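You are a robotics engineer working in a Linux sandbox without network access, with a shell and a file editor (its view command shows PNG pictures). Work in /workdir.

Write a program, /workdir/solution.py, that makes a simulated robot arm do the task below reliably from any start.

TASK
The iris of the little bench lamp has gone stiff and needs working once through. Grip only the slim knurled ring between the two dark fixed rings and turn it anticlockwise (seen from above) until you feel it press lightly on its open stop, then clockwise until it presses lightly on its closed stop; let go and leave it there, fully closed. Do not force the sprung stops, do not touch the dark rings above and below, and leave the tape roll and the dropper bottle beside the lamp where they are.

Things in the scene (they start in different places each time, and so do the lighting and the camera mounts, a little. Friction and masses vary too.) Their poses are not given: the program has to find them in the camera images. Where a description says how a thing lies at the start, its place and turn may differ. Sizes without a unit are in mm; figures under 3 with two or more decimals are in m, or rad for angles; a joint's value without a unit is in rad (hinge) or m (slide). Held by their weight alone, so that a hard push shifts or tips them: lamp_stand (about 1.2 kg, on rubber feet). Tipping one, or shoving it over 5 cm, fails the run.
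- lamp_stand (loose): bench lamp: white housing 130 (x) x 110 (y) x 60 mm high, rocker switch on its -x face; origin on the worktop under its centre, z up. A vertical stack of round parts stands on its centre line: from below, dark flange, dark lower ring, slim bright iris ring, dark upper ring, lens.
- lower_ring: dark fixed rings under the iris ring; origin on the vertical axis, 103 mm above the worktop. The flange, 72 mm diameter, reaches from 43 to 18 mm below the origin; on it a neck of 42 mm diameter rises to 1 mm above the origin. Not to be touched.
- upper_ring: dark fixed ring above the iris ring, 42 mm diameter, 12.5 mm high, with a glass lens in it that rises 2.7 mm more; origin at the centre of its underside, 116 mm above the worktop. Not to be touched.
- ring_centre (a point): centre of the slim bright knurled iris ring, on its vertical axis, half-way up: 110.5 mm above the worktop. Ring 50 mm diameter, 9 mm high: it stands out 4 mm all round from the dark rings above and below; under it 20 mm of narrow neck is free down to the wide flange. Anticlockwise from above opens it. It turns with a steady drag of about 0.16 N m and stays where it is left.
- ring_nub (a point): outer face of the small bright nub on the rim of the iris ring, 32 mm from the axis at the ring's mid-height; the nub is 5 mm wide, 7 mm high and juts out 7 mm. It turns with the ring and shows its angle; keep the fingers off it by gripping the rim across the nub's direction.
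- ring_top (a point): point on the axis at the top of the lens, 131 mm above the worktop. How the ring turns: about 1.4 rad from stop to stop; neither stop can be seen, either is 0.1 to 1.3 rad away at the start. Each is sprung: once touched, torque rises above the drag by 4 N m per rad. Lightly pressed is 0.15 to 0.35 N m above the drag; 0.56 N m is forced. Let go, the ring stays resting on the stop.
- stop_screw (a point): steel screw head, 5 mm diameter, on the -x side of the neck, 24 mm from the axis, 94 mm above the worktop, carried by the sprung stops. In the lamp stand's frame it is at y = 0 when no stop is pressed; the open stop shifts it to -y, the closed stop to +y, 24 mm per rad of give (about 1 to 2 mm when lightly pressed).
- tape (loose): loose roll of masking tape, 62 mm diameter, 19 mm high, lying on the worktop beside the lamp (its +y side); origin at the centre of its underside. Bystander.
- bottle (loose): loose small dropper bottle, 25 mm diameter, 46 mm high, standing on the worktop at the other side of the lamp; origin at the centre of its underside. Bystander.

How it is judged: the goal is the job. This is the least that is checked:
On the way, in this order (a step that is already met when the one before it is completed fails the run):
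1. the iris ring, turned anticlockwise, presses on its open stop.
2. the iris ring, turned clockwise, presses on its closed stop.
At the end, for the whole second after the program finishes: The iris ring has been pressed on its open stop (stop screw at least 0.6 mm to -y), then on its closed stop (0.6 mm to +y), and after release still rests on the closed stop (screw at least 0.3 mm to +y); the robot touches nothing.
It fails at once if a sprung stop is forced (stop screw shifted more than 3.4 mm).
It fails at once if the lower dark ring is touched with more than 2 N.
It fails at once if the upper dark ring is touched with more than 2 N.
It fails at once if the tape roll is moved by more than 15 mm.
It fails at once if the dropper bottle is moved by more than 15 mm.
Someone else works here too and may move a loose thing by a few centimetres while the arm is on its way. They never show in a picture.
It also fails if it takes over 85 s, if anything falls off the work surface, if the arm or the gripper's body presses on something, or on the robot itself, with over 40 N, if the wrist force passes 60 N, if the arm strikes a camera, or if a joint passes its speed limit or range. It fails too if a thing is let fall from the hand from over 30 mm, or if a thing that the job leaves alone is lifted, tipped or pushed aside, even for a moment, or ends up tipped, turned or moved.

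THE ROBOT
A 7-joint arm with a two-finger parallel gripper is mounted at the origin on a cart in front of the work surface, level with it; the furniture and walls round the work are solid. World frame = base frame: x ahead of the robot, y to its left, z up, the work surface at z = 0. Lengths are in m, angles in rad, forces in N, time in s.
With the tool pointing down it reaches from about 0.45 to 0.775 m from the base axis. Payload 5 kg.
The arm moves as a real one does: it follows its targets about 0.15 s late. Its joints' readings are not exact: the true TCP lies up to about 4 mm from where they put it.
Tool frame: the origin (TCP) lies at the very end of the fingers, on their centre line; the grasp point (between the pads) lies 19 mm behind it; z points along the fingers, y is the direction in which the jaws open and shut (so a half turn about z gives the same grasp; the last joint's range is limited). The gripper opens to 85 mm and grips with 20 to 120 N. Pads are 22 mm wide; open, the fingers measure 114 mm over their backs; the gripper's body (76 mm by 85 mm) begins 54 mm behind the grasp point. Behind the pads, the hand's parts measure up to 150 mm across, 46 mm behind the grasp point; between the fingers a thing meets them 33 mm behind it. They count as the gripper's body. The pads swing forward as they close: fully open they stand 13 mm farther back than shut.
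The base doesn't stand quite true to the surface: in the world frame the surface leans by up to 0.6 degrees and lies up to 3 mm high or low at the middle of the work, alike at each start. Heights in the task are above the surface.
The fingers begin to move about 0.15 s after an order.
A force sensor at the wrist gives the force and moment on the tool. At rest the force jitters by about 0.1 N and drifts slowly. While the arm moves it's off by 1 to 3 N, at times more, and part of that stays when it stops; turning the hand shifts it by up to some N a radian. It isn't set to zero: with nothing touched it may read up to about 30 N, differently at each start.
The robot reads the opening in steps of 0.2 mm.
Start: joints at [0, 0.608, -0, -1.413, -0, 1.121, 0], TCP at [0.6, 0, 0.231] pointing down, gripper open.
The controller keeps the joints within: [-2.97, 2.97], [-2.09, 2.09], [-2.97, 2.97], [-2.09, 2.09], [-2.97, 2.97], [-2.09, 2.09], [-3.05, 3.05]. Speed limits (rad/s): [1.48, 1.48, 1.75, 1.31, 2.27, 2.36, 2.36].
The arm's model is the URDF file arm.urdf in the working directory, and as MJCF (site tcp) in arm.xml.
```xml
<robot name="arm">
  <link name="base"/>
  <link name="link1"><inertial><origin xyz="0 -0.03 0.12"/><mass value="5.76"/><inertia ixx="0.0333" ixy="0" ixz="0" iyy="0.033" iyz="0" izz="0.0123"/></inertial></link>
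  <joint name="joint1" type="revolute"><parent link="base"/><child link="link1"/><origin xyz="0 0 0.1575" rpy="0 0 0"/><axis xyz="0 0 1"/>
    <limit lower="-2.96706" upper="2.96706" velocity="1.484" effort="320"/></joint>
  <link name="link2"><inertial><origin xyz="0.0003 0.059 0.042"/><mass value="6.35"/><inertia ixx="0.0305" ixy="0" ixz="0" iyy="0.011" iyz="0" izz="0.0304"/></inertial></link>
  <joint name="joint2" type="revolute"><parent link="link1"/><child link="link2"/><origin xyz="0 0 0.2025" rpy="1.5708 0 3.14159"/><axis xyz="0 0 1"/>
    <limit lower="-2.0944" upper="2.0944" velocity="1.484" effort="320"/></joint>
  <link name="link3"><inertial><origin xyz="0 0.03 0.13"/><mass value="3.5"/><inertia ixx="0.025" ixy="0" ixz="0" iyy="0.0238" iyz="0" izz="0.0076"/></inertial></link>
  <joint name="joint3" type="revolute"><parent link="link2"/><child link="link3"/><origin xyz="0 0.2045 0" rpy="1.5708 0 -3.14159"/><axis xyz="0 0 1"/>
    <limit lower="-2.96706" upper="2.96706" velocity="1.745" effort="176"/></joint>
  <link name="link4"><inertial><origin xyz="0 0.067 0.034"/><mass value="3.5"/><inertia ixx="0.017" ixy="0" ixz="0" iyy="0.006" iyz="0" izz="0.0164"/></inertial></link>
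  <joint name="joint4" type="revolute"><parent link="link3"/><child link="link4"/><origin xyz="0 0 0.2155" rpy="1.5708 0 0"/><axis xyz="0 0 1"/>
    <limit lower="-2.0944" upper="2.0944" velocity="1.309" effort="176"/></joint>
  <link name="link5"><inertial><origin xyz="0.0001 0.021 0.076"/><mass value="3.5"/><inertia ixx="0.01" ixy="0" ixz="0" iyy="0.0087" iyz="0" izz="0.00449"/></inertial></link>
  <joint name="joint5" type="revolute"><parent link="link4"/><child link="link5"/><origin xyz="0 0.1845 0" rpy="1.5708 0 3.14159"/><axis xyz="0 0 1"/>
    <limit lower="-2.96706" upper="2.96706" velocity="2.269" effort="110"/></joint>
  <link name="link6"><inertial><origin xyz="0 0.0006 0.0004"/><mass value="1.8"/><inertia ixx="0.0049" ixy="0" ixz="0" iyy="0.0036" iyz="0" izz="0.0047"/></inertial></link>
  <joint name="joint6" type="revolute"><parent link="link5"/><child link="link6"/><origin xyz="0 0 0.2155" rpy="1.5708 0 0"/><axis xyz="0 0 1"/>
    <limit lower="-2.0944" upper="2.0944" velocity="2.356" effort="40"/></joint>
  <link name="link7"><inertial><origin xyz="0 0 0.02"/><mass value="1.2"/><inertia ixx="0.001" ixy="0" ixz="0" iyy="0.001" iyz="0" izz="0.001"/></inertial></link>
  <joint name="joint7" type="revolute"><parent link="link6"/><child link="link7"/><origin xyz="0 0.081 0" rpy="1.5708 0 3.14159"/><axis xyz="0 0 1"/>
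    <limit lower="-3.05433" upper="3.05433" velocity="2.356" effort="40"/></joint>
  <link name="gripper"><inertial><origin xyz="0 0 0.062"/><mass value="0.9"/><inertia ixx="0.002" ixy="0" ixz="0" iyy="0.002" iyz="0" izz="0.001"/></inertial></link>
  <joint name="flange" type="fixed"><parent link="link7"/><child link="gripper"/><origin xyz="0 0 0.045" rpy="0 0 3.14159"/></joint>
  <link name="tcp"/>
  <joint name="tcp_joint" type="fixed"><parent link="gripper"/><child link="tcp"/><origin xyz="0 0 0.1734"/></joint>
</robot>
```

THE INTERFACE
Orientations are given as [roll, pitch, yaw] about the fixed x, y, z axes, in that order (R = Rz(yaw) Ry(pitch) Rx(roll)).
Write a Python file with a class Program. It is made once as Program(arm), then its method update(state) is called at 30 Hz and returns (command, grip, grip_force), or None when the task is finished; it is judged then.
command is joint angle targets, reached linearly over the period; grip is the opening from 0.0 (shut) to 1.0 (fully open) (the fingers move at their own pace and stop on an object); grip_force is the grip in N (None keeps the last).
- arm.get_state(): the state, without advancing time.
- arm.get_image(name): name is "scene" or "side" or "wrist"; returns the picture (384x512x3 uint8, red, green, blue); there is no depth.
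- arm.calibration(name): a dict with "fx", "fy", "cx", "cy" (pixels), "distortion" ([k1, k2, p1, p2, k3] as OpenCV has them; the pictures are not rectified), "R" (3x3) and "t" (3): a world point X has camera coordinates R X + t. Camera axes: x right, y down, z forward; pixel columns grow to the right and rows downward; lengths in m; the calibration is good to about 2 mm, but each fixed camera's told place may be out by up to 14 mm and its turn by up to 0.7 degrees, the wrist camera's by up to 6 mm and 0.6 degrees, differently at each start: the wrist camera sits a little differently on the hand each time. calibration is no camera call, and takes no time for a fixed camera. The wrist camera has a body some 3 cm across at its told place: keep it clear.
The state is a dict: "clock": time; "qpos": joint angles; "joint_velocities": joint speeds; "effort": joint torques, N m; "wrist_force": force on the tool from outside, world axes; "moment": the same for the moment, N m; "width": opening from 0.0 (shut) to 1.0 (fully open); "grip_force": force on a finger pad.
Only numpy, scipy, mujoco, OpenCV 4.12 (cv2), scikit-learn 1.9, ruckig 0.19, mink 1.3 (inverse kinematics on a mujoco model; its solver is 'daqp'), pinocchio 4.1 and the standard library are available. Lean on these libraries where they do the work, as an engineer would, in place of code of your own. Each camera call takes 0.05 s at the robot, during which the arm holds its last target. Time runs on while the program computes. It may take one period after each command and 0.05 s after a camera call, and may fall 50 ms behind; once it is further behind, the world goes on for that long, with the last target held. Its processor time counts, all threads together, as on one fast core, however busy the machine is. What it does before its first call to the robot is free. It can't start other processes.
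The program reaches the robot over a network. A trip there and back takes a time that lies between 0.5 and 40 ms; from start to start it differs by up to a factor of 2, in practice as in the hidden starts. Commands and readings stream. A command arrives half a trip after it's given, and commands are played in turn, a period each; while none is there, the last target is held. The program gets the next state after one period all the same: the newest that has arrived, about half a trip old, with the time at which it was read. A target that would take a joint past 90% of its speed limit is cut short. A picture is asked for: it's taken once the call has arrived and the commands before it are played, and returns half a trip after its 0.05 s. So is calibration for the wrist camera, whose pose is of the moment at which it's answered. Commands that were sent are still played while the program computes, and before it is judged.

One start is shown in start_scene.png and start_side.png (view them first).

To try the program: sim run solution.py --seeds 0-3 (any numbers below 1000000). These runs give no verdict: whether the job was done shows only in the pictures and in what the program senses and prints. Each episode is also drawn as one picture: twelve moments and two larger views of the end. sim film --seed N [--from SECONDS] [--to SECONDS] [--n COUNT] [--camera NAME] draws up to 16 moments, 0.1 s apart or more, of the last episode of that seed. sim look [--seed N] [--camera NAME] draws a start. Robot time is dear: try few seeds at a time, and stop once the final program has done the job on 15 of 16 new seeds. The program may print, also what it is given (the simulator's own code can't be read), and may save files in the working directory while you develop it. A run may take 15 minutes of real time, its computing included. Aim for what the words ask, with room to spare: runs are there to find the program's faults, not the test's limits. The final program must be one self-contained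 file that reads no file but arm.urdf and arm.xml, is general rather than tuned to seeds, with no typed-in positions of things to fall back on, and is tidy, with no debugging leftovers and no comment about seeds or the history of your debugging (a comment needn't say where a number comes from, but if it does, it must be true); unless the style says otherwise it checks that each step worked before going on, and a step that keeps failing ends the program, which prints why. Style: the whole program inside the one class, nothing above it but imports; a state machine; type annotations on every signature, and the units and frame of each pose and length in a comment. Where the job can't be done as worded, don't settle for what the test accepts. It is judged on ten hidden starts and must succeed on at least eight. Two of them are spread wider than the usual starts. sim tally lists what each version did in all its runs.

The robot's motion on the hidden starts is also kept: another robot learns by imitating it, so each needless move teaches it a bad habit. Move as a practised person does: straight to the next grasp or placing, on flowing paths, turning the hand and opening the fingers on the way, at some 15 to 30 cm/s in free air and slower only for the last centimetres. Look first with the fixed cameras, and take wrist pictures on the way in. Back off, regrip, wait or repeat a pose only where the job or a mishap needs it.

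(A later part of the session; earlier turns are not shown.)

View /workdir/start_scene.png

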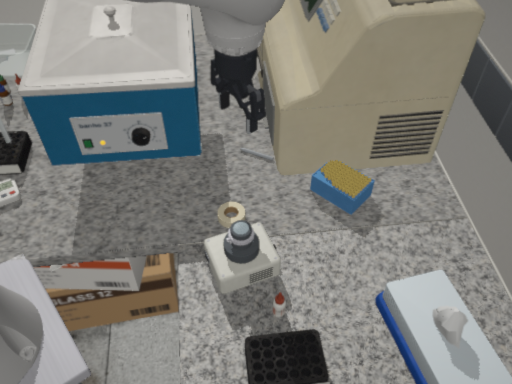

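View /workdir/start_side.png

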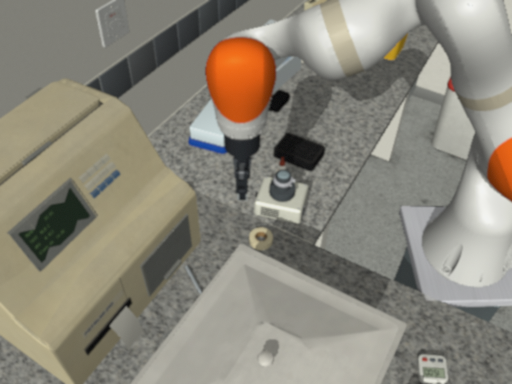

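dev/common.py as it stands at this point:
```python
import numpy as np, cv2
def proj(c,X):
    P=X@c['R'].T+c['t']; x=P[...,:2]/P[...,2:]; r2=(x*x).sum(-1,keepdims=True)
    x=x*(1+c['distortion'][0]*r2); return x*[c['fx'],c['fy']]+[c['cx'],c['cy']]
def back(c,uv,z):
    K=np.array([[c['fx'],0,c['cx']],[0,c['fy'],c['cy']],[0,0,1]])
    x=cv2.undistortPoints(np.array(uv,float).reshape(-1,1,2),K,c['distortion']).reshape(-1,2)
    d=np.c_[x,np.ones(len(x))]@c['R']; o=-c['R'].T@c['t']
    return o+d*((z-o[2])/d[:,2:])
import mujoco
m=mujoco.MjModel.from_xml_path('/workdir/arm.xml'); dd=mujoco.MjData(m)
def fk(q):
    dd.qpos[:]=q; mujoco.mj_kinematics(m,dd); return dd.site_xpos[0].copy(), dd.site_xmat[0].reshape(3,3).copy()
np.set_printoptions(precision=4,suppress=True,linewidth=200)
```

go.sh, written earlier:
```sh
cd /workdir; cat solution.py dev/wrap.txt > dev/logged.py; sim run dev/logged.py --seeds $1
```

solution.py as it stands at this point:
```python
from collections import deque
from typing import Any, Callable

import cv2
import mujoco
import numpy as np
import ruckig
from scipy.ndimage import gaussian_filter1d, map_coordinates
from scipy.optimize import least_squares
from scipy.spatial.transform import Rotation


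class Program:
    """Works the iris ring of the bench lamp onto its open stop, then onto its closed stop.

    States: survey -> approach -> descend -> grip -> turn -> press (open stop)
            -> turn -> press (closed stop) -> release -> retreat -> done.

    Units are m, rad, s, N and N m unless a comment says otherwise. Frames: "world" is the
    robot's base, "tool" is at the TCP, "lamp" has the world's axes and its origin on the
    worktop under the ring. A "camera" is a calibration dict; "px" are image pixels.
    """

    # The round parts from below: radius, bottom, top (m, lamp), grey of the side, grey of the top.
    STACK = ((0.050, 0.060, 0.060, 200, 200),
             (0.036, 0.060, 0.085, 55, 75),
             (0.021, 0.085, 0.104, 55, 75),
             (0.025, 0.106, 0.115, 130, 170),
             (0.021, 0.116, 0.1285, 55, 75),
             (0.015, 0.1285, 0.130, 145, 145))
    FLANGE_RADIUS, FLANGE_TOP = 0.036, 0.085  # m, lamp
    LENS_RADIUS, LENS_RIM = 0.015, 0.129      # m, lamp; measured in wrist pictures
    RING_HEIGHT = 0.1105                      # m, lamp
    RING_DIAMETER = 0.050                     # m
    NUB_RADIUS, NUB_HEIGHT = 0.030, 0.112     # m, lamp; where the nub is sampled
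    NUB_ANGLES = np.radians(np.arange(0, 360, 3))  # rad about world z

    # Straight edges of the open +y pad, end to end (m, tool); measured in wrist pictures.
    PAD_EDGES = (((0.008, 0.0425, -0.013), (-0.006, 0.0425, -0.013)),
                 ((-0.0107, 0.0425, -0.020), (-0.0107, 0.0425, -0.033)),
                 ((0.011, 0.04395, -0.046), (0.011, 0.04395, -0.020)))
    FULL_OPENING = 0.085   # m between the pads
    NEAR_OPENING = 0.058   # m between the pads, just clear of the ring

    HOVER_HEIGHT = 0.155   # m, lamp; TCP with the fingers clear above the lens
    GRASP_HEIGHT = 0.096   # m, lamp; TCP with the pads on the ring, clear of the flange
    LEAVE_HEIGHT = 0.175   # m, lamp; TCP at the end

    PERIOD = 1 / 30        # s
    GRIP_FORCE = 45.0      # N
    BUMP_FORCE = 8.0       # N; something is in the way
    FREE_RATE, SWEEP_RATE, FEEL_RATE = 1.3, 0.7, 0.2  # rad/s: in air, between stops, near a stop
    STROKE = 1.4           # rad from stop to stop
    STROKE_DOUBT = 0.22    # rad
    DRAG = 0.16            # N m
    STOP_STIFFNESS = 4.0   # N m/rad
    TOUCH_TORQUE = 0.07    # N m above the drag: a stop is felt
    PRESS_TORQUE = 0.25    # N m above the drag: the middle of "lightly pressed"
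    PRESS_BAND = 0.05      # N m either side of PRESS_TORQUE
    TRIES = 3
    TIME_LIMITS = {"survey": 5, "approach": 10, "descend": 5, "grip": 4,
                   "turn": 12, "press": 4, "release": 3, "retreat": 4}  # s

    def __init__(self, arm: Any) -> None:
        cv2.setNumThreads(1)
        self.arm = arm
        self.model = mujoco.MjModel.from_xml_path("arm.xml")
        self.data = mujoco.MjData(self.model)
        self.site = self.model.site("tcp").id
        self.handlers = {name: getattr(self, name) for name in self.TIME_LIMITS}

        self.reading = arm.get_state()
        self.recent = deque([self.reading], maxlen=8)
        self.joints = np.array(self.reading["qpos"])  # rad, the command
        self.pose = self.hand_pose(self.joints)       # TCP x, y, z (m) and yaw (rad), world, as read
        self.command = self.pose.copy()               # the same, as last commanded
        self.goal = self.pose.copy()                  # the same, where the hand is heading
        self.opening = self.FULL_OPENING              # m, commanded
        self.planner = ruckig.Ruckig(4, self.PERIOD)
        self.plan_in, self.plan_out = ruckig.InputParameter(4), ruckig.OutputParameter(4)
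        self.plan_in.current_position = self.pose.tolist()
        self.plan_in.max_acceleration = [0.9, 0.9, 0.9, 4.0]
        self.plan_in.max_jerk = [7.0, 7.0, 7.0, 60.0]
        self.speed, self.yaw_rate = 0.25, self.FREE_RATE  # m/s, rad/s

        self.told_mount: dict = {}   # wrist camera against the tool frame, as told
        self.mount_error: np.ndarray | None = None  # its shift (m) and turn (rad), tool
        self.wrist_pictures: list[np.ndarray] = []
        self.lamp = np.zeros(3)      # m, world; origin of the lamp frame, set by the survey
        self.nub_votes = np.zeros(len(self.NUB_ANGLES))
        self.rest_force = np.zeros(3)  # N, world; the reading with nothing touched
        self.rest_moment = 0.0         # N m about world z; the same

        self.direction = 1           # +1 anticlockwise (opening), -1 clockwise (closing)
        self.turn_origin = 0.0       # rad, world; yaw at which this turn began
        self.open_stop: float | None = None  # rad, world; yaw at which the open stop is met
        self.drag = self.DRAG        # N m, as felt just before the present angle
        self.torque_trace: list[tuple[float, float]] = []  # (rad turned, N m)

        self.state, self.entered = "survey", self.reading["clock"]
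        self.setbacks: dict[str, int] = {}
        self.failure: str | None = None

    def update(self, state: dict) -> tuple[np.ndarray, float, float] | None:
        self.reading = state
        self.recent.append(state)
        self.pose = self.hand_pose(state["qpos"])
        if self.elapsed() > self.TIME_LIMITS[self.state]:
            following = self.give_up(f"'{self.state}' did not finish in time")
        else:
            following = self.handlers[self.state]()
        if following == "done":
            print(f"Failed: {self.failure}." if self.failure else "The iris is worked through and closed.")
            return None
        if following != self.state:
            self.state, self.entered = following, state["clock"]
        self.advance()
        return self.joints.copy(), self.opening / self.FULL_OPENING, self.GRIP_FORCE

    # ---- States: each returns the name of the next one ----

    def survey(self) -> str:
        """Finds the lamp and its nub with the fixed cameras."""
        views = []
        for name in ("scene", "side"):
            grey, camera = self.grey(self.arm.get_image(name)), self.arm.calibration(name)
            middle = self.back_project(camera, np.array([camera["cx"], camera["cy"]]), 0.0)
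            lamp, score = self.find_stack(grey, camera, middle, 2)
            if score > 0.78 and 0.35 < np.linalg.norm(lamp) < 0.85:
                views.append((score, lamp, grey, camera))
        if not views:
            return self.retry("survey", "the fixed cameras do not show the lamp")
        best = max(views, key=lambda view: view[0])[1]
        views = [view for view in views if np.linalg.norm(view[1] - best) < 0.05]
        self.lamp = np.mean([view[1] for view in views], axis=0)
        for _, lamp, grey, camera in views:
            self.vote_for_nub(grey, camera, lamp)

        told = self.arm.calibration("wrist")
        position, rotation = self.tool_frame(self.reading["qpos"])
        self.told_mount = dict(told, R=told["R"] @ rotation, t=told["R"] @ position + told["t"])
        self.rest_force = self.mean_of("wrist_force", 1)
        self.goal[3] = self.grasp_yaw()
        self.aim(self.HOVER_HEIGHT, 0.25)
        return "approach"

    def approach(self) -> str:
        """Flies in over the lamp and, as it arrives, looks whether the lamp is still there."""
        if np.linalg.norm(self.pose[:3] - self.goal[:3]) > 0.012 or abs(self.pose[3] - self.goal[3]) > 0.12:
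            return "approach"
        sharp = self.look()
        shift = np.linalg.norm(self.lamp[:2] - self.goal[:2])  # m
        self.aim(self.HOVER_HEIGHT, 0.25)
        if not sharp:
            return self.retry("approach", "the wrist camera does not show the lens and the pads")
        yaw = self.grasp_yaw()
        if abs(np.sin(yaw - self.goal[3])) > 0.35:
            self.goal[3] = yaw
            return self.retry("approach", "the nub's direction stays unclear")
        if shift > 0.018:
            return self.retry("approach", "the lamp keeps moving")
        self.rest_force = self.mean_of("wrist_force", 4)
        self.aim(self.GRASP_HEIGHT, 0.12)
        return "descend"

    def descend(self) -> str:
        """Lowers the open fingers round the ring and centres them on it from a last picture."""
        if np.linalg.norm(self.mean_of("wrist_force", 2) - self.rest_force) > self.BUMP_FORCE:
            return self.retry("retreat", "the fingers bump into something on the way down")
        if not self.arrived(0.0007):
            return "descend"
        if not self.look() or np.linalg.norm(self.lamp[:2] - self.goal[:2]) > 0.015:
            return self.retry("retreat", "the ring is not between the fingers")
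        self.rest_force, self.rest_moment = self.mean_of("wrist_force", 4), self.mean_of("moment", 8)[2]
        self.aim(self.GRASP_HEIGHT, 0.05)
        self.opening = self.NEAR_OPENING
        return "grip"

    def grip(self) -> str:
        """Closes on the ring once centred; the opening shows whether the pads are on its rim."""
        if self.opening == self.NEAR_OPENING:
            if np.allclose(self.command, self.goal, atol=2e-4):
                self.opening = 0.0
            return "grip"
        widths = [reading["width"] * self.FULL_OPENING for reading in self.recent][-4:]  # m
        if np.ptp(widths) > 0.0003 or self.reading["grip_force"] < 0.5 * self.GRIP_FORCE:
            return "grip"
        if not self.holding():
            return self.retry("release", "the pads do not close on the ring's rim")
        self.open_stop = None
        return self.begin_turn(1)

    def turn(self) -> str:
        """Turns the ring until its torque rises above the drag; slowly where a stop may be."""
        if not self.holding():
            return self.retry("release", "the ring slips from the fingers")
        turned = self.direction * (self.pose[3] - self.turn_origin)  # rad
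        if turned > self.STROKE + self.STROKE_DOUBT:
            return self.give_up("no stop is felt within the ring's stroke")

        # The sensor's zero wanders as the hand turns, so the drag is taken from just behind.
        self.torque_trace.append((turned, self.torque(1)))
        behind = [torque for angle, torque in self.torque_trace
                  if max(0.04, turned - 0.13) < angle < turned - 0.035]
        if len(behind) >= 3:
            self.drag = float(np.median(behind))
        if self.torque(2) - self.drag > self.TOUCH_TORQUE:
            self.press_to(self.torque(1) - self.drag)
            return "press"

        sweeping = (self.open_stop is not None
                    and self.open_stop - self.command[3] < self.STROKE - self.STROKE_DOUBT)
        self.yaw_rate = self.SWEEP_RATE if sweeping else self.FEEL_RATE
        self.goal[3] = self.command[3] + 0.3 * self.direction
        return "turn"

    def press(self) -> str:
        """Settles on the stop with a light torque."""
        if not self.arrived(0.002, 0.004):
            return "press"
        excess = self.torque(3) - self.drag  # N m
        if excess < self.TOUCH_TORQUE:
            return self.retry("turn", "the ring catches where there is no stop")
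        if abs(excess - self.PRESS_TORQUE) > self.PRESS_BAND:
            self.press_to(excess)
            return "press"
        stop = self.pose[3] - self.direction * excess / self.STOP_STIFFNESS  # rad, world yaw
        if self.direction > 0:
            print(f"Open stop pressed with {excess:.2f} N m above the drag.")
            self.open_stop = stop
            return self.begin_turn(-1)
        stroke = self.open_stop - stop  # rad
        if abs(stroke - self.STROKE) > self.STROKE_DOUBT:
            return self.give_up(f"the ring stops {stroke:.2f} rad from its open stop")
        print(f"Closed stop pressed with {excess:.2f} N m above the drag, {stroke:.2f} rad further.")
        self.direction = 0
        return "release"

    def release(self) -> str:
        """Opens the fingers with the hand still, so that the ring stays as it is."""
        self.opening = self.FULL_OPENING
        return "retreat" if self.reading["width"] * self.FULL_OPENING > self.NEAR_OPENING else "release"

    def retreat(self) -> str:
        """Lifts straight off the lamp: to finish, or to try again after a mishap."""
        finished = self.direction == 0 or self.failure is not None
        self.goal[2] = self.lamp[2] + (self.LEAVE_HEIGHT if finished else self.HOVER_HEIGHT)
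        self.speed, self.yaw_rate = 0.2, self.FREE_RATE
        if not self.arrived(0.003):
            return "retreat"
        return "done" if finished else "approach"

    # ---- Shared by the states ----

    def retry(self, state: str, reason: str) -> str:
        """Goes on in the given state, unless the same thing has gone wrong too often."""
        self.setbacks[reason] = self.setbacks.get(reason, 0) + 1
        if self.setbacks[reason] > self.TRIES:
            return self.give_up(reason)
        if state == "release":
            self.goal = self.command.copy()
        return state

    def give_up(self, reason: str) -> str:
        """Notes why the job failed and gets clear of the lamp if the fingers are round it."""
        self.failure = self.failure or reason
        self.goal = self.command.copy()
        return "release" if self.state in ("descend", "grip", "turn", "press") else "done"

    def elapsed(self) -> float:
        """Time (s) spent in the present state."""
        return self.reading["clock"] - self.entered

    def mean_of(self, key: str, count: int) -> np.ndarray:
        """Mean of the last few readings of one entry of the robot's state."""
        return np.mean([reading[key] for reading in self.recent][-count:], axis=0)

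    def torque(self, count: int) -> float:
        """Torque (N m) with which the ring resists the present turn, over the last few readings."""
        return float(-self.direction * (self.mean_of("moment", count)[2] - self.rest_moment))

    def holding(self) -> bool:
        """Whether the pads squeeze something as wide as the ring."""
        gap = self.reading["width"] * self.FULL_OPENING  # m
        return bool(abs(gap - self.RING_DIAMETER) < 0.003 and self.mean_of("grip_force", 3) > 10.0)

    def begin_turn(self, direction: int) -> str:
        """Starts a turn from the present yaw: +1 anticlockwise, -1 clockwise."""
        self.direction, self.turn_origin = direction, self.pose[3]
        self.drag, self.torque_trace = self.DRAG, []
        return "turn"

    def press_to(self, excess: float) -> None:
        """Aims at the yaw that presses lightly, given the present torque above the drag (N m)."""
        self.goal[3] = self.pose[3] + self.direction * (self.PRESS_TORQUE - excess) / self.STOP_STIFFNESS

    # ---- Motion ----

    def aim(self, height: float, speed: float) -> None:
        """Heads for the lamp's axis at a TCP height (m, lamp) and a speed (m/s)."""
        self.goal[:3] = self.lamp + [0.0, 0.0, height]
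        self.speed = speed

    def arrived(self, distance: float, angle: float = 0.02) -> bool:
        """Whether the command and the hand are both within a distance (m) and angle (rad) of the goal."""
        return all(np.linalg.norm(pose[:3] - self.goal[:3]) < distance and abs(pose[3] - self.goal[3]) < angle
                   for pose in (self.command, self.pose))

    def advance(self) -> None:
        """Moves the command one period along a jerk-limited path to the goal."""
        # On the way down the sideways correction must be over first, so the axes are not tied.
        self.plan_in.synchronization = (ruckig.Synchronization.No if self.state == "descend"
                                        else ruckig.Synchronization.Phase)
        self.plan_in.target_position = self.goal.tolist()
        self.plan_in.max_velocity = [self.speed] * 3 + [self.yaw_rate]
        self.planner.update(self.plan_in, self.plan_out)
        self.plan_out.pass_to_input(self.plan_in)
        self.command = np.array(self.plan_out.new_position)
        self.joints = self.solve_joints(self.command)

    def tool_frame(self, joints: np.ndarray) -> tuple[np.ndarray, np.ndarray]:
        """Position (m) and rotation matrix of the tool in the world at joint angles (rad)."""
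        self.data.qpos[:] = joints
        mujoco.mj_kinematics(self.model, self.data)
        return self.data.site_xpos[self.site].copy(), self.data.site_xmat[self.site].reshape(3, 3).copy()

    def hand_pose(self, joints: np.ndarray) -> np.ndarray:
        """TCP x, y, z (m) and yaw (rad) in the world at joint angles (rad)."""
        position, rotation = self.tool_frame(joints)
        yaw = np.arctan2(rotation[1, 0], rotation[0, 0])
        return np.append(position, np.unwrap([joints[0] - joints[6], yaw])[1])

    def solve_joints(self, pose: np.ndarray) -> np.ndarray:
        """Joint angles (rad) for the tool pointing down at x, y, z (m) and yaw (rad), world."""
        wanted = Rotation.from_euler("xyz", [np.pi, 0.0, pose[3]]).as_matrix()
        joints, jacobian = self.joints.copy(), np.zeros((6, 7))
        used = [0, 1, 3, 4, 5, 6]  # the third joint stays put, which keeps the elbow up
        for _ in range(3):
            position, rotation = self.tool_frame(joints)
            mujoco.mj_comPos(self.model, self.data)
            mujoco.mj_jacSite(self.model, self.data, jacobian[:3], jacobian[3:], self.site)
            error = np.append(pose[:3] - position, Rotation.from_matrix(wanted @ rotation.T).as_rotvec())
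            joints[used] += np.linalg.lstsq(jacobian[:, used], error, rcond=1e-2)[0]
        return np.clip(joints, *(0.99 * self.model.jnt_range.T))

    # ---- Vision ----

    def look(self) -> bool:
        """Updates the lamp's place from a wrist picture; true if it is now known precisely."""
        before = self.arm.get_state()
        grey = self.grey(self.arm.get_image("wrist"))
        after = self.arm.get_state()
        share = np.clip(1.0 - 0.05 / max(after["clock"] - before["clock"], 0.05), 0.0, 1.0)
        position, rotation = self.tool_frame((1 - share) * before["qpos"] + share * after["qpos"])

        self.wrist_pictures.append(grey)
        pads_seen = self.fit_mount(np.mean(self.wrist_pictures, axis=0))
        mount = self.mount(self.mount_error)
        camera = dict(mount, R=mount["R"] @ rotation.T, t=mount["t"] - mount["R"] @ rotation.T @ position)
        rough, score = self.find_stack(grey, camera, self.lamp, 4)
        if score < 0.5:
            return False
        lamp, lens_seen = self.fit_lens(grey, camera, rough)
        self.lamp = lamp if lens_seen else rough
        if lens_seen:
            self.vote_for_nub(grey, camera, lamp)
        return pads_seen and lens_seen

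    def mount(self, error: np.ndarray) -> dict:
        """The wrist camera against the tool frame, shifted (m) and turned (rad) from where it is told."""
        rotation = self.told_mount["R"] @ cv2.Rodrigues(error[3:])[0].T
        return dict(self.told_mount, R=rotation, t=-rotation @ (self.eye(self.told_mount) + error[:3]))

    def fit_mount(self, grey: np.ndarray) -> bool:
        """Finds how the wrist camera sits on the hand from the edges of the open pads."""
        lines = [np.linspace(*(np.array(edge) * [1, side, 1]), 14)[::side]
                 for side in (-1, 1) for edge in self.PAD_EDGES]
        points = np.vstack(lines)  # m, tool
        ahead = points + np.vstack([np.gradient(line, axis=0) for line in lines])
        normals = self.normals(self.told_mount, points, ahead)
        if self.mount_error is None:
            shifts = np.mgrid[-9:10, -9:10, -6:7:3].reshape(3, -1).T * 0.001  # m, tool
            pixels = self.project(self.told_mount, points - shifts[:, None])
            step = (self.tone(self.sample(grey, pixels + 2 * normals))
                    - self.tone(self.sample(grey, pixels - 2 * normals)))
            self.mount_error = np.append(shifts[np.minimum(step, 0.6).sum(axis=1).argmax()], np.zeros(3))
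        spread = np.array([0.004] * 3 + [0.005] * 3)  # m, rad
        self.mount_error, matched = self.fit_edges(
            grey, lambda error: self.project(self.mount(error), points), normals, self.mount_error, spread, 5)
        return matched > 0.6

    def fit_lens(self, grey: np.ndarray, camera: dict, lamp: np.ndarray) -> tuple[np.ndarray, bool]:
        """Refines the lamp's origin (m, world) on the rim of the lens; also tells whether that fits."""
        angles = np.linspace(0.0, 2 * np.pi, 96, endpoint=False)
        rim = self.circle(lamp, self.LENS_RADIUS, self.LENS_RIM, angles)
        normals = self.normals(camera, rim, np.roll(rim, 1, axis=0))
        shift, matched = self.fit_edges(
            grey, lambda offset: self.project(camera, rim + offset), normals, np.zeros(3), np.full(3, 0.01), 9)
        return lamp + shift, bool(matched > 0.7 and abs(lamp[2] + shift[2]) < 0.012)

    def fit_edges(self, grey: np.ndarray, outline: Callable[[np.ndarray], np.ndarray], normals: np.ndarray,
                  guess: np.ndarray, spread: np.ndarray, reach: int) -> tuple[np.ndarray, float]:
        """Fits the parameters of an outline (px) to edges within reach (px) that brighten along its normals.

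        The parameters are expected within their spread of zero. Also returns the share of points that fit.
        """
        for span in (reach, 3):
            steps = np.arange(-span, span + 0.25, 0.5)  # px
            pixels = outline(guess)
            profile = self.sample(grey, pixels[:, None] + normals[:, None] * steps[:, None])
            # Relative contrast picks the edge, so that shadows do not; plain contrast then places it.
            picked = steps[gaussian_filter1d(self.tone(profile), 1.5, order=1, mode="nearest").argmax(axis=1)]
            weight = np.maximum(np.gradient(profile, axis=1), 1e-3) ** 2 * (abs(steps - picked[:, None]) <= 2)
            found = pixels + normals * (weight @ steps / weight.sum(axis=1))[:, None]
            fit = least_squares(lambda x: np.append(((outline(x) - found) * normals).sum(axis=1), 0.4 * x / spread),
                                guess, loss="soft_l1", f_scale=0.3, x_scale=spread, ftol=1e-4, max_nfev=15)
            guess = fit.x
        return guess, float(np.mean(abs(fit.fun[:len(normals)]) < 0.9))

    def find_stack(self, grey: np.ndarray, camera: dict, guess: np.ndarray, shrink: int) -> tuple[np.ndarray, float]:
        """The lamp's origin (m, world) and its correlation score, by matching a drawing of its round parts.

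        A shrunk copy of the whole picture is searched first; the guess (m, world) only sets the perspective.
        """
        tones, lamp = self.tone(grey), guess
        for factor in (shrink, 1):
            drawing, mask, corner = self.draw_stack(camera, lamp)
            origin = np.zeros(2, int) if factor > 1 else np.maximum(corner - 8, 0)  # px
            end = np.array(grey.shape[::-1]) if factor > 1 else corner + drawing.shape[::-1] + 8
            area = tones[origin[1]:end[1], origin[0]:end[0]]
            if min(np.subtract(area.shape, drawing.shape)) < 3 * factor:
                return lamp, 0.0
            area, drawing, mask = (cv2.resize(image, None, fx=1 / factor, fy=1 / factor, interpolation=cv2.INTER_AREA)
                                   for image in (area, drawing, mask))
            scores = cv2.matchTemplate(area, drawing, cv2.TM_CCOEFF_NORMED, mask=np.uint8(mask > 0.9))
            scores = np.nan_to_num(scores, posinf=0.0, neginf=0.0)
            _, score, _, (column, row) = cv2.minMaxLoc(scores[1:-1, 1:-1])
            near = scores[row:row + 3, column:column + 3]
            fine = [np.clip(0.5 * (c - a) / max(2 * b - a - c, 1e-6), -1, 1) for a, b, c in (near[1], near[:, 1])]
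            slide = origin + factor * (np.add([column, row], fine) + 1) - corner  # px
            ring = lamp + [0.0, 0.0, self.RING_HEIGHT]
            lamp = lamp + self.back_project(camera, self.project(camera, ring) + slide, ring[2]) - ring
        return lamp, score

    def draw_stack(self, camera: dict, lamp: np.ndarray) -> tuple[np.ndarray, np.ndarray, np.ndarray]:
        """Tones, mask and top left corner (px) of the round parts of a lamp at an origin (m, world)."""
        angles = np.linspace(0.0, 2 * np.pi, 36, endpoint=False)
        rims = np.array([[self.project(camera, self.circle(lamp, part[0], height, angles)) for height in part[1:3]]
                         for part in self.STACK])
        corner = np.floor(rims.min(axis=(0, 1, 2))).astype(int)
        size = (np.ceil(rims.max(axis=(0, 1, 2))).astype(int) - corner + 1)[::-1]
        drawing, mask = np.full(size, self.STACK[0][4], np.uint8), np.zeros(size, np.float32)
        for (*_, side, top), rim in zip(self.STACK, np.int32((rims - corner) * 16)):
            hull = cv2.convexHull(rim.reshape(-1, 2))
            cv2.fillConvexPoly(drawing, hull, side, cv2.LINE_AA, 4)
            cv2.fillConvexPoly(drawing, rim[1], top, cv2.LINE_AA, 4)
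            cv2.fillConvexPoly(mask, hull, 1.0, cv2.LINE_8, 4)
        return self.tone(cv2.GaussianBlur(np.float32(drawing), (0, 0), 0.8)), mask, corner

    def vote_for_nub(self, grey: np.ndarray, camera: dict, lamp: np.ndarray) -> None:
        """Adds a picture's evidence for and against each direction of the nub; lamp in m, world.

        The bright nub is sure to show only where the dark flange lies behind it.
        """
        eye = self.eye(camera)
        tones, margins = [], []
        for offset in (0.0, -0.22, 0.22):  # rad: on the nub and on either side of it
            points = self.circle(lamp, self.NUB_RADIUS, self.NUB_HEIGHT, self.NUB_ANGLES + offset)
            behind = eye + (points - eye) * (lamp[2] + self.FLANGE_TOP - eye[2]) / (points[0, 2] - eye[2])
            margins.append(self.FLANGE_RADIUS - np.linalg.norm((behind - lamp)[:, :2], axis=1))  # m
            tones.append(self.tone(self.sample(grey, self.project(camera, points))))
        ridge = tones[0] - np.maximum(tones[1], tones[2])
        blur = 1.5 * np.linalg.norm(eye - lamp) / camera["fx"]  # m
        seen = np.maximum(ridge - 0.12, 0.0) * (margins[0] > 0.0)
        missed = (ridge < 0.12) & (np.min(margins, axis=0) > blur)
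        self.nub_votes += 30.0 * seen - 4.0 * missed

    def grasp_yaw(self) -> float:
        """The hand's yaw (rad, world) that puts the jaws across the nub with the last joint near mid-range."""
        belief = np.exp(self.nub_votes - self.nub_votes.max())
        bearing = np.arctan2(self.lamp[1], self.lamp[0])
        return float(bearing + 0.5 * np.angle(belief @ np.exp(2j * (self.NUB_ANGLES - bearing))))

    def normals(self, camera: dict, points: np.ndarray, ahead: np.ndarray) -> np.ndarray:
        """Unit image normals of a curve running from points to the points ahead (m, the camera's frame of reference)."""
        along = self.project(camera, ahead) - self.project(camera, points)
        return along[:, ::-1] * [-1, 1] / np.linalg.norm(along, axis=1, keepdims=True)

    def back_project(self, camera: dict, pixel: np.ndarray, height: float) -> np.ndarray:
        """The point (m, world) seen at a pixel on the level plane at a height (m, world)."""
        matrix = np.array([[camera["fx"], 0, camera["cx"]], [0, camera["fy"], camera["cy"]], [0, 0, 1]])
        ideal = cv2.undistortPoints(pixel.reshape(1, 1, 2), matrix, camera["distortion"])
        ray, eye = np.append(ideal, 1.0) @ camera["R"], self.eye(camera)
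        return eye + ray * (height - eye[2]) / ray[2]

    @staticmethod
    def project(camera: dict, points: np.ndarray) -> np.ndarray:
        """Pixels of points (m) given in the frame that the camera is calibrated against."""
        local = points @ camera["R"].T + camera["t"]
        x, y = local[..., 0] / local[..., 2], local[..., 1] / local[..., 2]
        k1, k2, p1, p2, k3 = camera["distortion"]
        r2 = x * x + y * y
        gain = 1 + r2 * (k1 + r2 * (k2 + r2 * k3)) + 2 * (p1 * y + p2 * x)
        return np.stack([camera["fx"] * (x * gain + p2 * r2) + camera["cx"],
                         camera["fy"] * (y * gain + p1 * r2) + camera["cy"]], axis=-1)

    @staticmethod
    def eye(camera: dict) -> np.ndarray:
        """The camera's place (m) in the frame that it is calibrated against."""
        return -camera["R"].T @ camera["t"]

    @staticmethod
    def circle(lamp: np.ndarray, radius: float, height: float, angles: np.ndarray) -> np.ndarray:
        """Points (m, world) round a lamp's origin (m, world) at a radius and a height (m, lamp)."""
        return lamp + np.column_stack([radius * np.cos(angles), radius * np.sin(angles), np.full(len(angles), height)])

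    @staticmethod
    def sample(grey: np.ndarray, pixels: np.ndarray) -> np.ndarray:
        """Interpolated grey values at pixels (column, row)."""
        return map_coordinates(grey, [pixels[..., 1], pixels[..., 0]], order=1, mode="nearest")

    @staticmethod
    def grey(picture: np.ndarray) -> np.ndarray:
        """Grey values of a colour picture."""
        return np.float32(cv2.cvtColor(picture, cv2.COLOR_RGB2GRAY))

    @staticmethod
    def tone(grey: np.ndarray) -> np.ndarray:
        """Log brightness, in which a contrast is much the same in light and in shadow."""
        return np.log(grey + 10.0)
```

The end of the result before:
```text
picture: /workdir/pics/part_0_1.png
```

```bash
cd /workdir; cat solution.py dev/wrap.txt > dev/screw.py; cat >> dev/screw.py <<'E'
_B2=Program
class Program(_B2):
    shots=0
    def grasp_yaw(s): return -2.05
    def turn(s):
        if s.open_stop is not None and s.shots==0 and s.open_stop-s.command[3]>1.33:
            if not hasattr(s,'h'): s.h=s.command[3]-.005
            s.goal[3]=s.h
            if s.arrived(.002,.0005): s.arm.get_image('wrist'); s.shots=1
            return 'turn'
        return super().turn()
    def release(s):
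        if s.elapsed()<.4: return 'release'
        if s.shots==1: s.arm.get_image('wrist'); s.shots=2
        r=super().release()
        if s.elapsed()<3.5: return 'release'
        s.arm.get_image('wrist'); return r
E
sim run dev/screw.py --seeds 1; cat > dev/screwview.py <<'E'
import sys,glob,pickle,os
sys.path[:0]=['.','dev'];from common import *;from solution import Program
L,P,cal,err=pickle.load(open(max(glob.glob('dev/run_*'),key=os.path.getmtime),'rb'))
class A:
    def get_state(s):return L[0]
p=Program(A());x,R=fk(L[0]['qpos']);t=cal['wrist'];p.told_mount=dict(t,R=t['R']@R,t=t['R']@x+t['t']);m_=p.mount(err);lamp=L[-1]['lamp']
o=[];pol=[]
for n,im,b,a in P[-3:]:
    x,R=fk(a['qpos']);c=dict(m_,R=m_['R']@R.T,t=m_['t']-m_['R']@R.T@x);print(p.hand_pose(a['qpos']),a['moment'],a['effort'][6])
    o.append(cv2.resize(im[150:350,180:380],None,fx=3,fy=3,interpolation=2))
    an=np.radians(np.arange(172,232,.1));U=np.array([proj(c,p.circle(lamp,r,.094,an)) for r in np.linspace(.030,.018,280)]).astype('f')
    pol.append(cv2.remap(im,U[...,0],U[...,1],2))
cv2.imwrite('dev/v.png',np.vstack([np.hstack(o),np.hstack(pol)])[...,::-1]);np.save('dev/pol.npy',pol)
E
python dev/screwview.py
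```

View /workdir/dev/v.png

```text
seed 1: ran (15.83 s, 0.05 s of it while the program computed)
  peaks (forces smoothed over 0.04 s; joint_speed as a share of its limit): {'wrist_N': 9.08, 'joint_speed': 0.48}
  printed:
    id 215319218
    survey t0.00 [ 550.83 -141.83    0.  ] [0.92 0.74] nub 216 13.2 yaw -117 cpu 0.045
    look True t2.06 [ 548.84 -142.92   -0.62] [1.   0.81 1.  ] nub 213 14.4 yaw -117 cpu 0.091
    look True t3.18 [ 548.56 -143.34   -1.24] [1.   0.83 1.  ] nub 213 28.0 yaw -117 cpu 0.050
    Open stop pressed with 0.21 N m above the drag.
    Closed stop pressed with 0.21 N m above the drag, 1.49 rad further.
    Failed: 'release' did not finish in time.
seed 1 drawn, picture: /workdir/pics/film_16_1.png
1 run
[ 0.5488 -0.1429  0.0956 -2.0499] [-0.0001 -0.0822  0.1715] 0.018284186011944373
[ 0.5488 -0.1435  0.0951 -2.9096] [-0.1453  0.0136  0.3666] 0.15552345912565874
[ 0.5488 -0.1435  0.095  -3.1218] [-0.3044  0.0823  0.5752] 0.419784335225561
```

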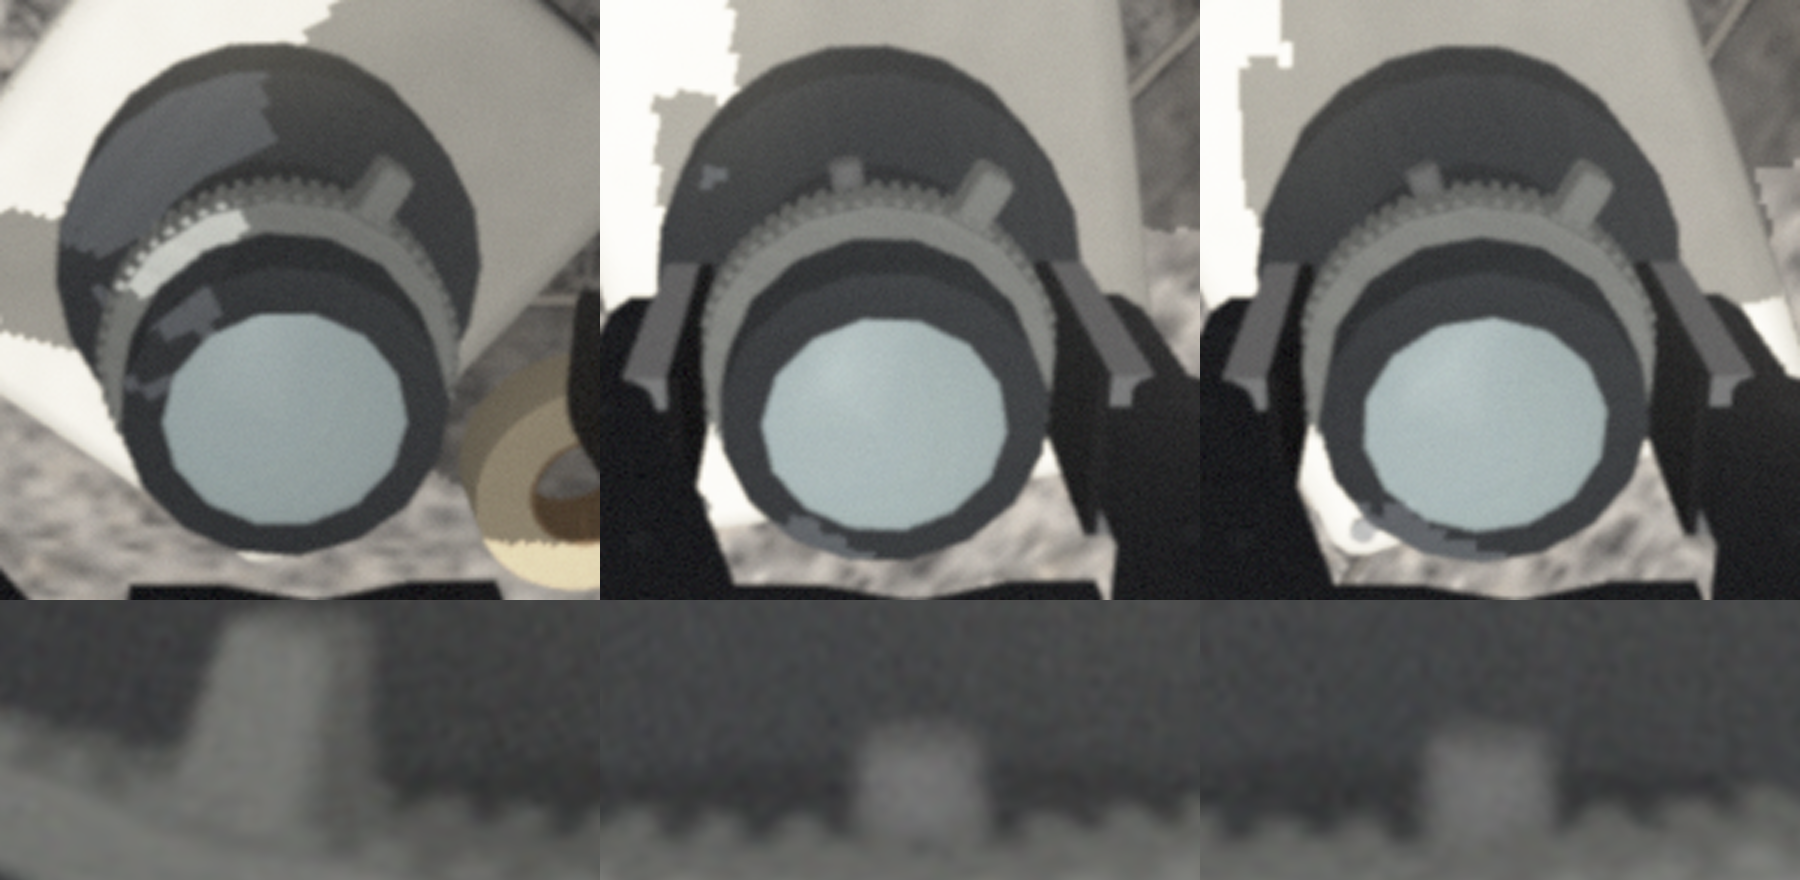

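```bash
cd /workdir; cat > dev/ed.py <<'E'
s=open('solution.py').read()
def R(a,b):
    global s
    assert s.count(a)==1,a
    s=s.replace(a,b)
R("GRIP_FORCE = 45.0","GRIP_FORCE = 40.0")
R("1.3, 0.7, 0.2 ","1.3, 0.7, 0.25 ")
R("STOP_STIFFNESS = 4.0   # N m/rad","STOP_STIFFNESS = 2.5   # N m per rad of the hand; measured, and softer than the spring alone")
R("# rad, world; yaw at which this turn began","# rad, world; yaw from which the ring runs freely in this turn")
R("max(0.04, turned - 0.13)","max(0.02, turned - 0.13)")
R("""        if len(behind) >= 3:
            self.drag = float(np.median(behind))
        if self.torque(2) - self.drag > self.TOUCH_TORQUE:
""","""        drag_felt = len(behind) >= 3
        if drag_felt:
            self.drag = float(np.median(behind))
        if self.torque(2) - self.drag > self.TOUCH_TORQUE * (1 if drag_felt else 2):
""")
R("""        if not self.arrived(0.002, 0.004):
            return "press"
        excess = self.torque(3) - self.drag  # N m
""","""        excess = self.torque(3) - self.drag  # N m
        if not self.arrived(0.002, 0.004) and excess < self.PRESS_TORQUE + self.PRESS_BAND:
            return "press"
""")
R("return self.begin_turn(1)","return self.begin_turn(1, self.pose[3])")
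R("            return self.begin_turn(-1)","            self.rest_moment -= self.drag - self.DRAG\n            return self.begin_turn(-1, stop)")
R('''direction: int) -> str:
        """Starts a turn from the present yaw: +1 anticlockwise, -1 clockwise."""
        self.direction, self.turn_origin = direction, self.pose[3]''','''direction: int, origin: float) -> str:
        """Starts a turn (+1 anticlockwise, -1 clockwise) that runs freely from a yaw (rad, world)."""
        self.direction, self.turn_origin = direction, origin''')
R("abs(gap - self.RING_DIAMETER) < 0.003","abs(gap - self.RING_DIAMETER) < 0.004")
open('solution.py','w').write(s)
E
python dev/ed.py
cat > dev/sum.py <<'E'
import sys,glob,pickle,numpy as np,os,cv2
np.set_printoptions(precision=2,suppress=True,linewidth=220)
F=sorted(glob.glob('dev/run_*'))[-int(sys.argv[1]):];ims=[]
for f in F:
    L,P,_,_=pickle.load(open(f,'rb'));T=[l for l in L if l['state'] in('turn','press')]
    im=np.full((250,620,3),255,np.uint8)
    for y in(-.72,-.51,-.31,0,.31,.51,.72):cv2.line(im,(0,int(125-y*160)),(620,int(125-y*160)),(200,200,200))
    pl=lambda S,fn,c:cv2.polylines(im,[np.int32([[l['clock']*42,125-160*fn(l)] for l in S])],False,c)
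    if T:
        Fx=np.array([l['wrist_force']-l['f0'] for l in T]);rel=[l['effort'][6] for l in L if l['state']=='release' and l['grip_force']>30][-3:]
        print(f[8:-4],'Fxy %.1f'%np.linalg.norm(Fx[:,:2],axis=1).max(),'Fz %.1f..%.1f'%(Fx[:,2].min(),Fx[:,2].max()),'w',85*np.array([min(l['width'] for l in T),max(l['width'] for l in T)]),'first turn %.2f'%(max(l['pose'][3] for l in T)-T[0]['pose'][3]),'j7 torque at closed %.2f'%np.mean(rel),'|q7| %.2f'%max(abs(l['qpos'][6]) for l in L))
        pl(T,lambda l:l['moment'][2]-T[0]['m0'],(255,0,0));pl(T,lambda l:l['m0']-T[0]['m0']-l['dir']*l['drag'],(0,150,0))
    for a,b in zip(L,L[1:]):b['v']=np.linalg.norm(b['pose'][:3]-a['pose'][:3])/max(b['clock']-a['clock'],1e-3)
    pl(L[1:],lambda l:l['v']*2,(0,0,255));cv2.putText(im,f[8:-4],(5,245),0,.4,(0,0,0))
    ims.append(np.hstack([im,P[-1][1][120:370,160:410]]))
if len(ims)%2:ims.append(ims[0]*0)
cv2.imwrite('dev/v.png',np.vstack([np.hstack(ims[i:i+2]) for i in range(0,len(ims),2)])[...,::-1])
E
bash dev/go.sh 2-7 | grep -v -e drawn -e printed; python dev/sum.py 6
```

View /workdir/dev/v.png

```text
seed 2: ran (11.62 s, 0.07 s of it while the program computed)
  peaks (forces smoothed over 0.04 s; joint_speed as a share of its limit): {'wrist_N': 13.55, 'joint_speed': 0.3}
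    id 215388236
    survey t0.00 [572.   -13.72  -0.  ] [0.87 0.91] nub 165 12.3 yaw -15 cpu 0.040
    look True t0.88 [569.45 -26.9   -1.2 ] [0.99 0.8  1.  ] nub 165 12.3 yaw -15 cpu 0.128
    look True t2.02 [569.19 -27.23  -1.82] [0.99 0.86 1.  ] nub 165 12.3 yaw -15 cpu 0.041
    Open stop pressed with 0.23 N m above the drag.
    Closed stop pressed with 0.20 N m above the drag, 1.43 rad further.
    The iris is worked through and closed.
seed 3: ran (12.14 s, 0.05 s of it while the program computed)
  peaks (forces smoothed over 0.04 s; joint_speed as a share of its limit): {'wrist_N': 7.68, 'joint_speed': 0.3}
    id 215388337
    survey t0.00 [ 626.58 -197.91    0.  ] [0.91 0.66] nub 189 16.4 yaw 9 cpu 0.044
    look True t1.31 [ 630.91 -199.09   -0.37] [0.96 0.84 1.  ] nub 189 16.4 yaw 9 cpu 0.103
    look True t2.39 [ 630.57 -199.64   -1.22] [0.99 0.84 1.  ] nub 189 16.4 yaw 9 cpu 0.035
    Open stop pressed with 0.21 N m above the drag.
    Closed stop pressed with 0.22 N m above the drag, 1.43 rad further.
    The iris is worked through and closed.
seed 4: ran (11.4 s, 0.07 s of it while the program computed)
  peaks (forces smoothed over 0.04 s; joint_speed as a share of its limit): {'wrist_N': 11.53, 'joint_speed': 0.59}
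    id 215388287
    survey t0.00 [514.79 -82.8    0.  ] [0.92 0.86] nub 0 0.0 yaw -16 cpu 0.046
    look True t0.96 [521.65 -85.96  -0.39] [0.95 0.88 1.  ] nub 141 0.0 yaw -21 cpu 0.117
    look True t2.07 [521.1  -86.68  -1.23] [0.95 0.89 1.  ] nub 141 0.0 yaw -21 cpu 0.035
    Open stop pressed with 0.22 N m above the drag.
    Closed stop pressed with 0.22 N m above the drag, 1.42 rad further.
    The iris is worked through and closed.
seed 5: ran (12.58 s, 0.06 s of it while the program computed)
  peaks (forces smoothed over 0.04 s; joint_speed as a share of its limit): {'wrist_N': 9.09, 'joint_speed': 0.3}
    id 215388311
    survey t0.00 [ 634.23 -193.11    0.  ] [0.9  0.63] nub 186 20.0 yaw 6 cpu 0.049
    look True t1.33 [ 636.25 -193.     -0.53] [0.93 0.85 1.  ] nub 186 20.0 yaw 6 cpu 0.125
    look True t2.44 [ 635.74 -193.34   -1.59] [0.95 0.86 1.  ] nub 186 20.0 yaw 6 cpu 0.033
    Open stop pressed with 0.24 N m above the drag.
    Closed stop pressed with 0.22 N m above the drag, 1.52 rad further.
    The iris is worked through and closed.
seed 6: ran (10.77 s, 0.05 s of it while the program computed)
  peaks (forces smoothed over 0.04 s; joint_speed as a share of its limit): {'wrist_N': 9.63, 'joint_speed': 0.31}
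    id 215408689
    survey t0.00 [ 587.6 -164.8    0. ] [0.93 0.68] nub 192 17.8 yaw 12 cpu 0.054
    look True t1.20 [ 583.39 -177.29   -0.08] [0.99 0.88 1.  ] nub 192 17.8 yaw 12 cpu 0.107
    look True t2.28 [ 583.   -177.93   -1.21] [0.99 0.89 1.  ] nub 192 17.8 yaw 12 cpu 0.043
    Open stop pressed with 0.24 N m above the drag.
    Closed stop pressed with 0.23 N m above the drag, 1.46 rad further.
    The iris is worked through and closed.
seed 7: ran (11.72 s)
  peaks (forces smoothed over 0.04 s; joint_speed as a share of its limit): {'wrist_N': 15.01, 'joint_speed': 0.67}
    id 215409194
    survey t0.00 [484.33 -31.45   0.  ] [0.9  0.84] nub 165 3.1 yaw -16 cpu 0.042
    look True t1.01 [488.93 -35.02   0.32] [1.   0.84 1.  ] nub 165 3.1 yaw -16 cpu 0.093
    look True t2.04 [488.59 -35.44  -1.1 ] [1.   0.84 1.  ] nub 165 3.1 yaw -16 cpu 0.037
    Open stop pressed with 0.21 N m above the drag.
    Closed stop pressed with 0.22 N m above the drag, 1.43 rad further.
    The iris is worked through and closed.
6 run
215388236 Fxy 6.3 Fz 9.3..12.4 w [48.11 48.11] first turn 0.67 j7 torque at closed 0.32 |q7| 1.15
215388287 Fxy 3.6 Fz 9.8..11.4 w [48.11 48.11] first turn 0.60 j7 torque at closed 0.35 |q7| 1.13
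215388311 Fxy 3.3 Fz 6.7..8.5 w [48.11 48.11] first turn 0.54 j7 torque at closed 0.47 |q7| 0.95
215388337 Fxy 2.7 Fz 6.3..7.8 w [48.11 48.11] first turn 0.71 j7 torque at closed 0.38 |q7| 1.18
215408689 Fxy 3.2 Fz 1.1..9.8 w [48.11 48.11] first turn 0.29 j7 torque at closed 0.34 |q7| 0.85
215409194 Fxy 5.4 Fz 13.0..14.7 w [48.11 48.11] first turn 0.70 j7 torque at closed 0.34 |q7| 1.13
```

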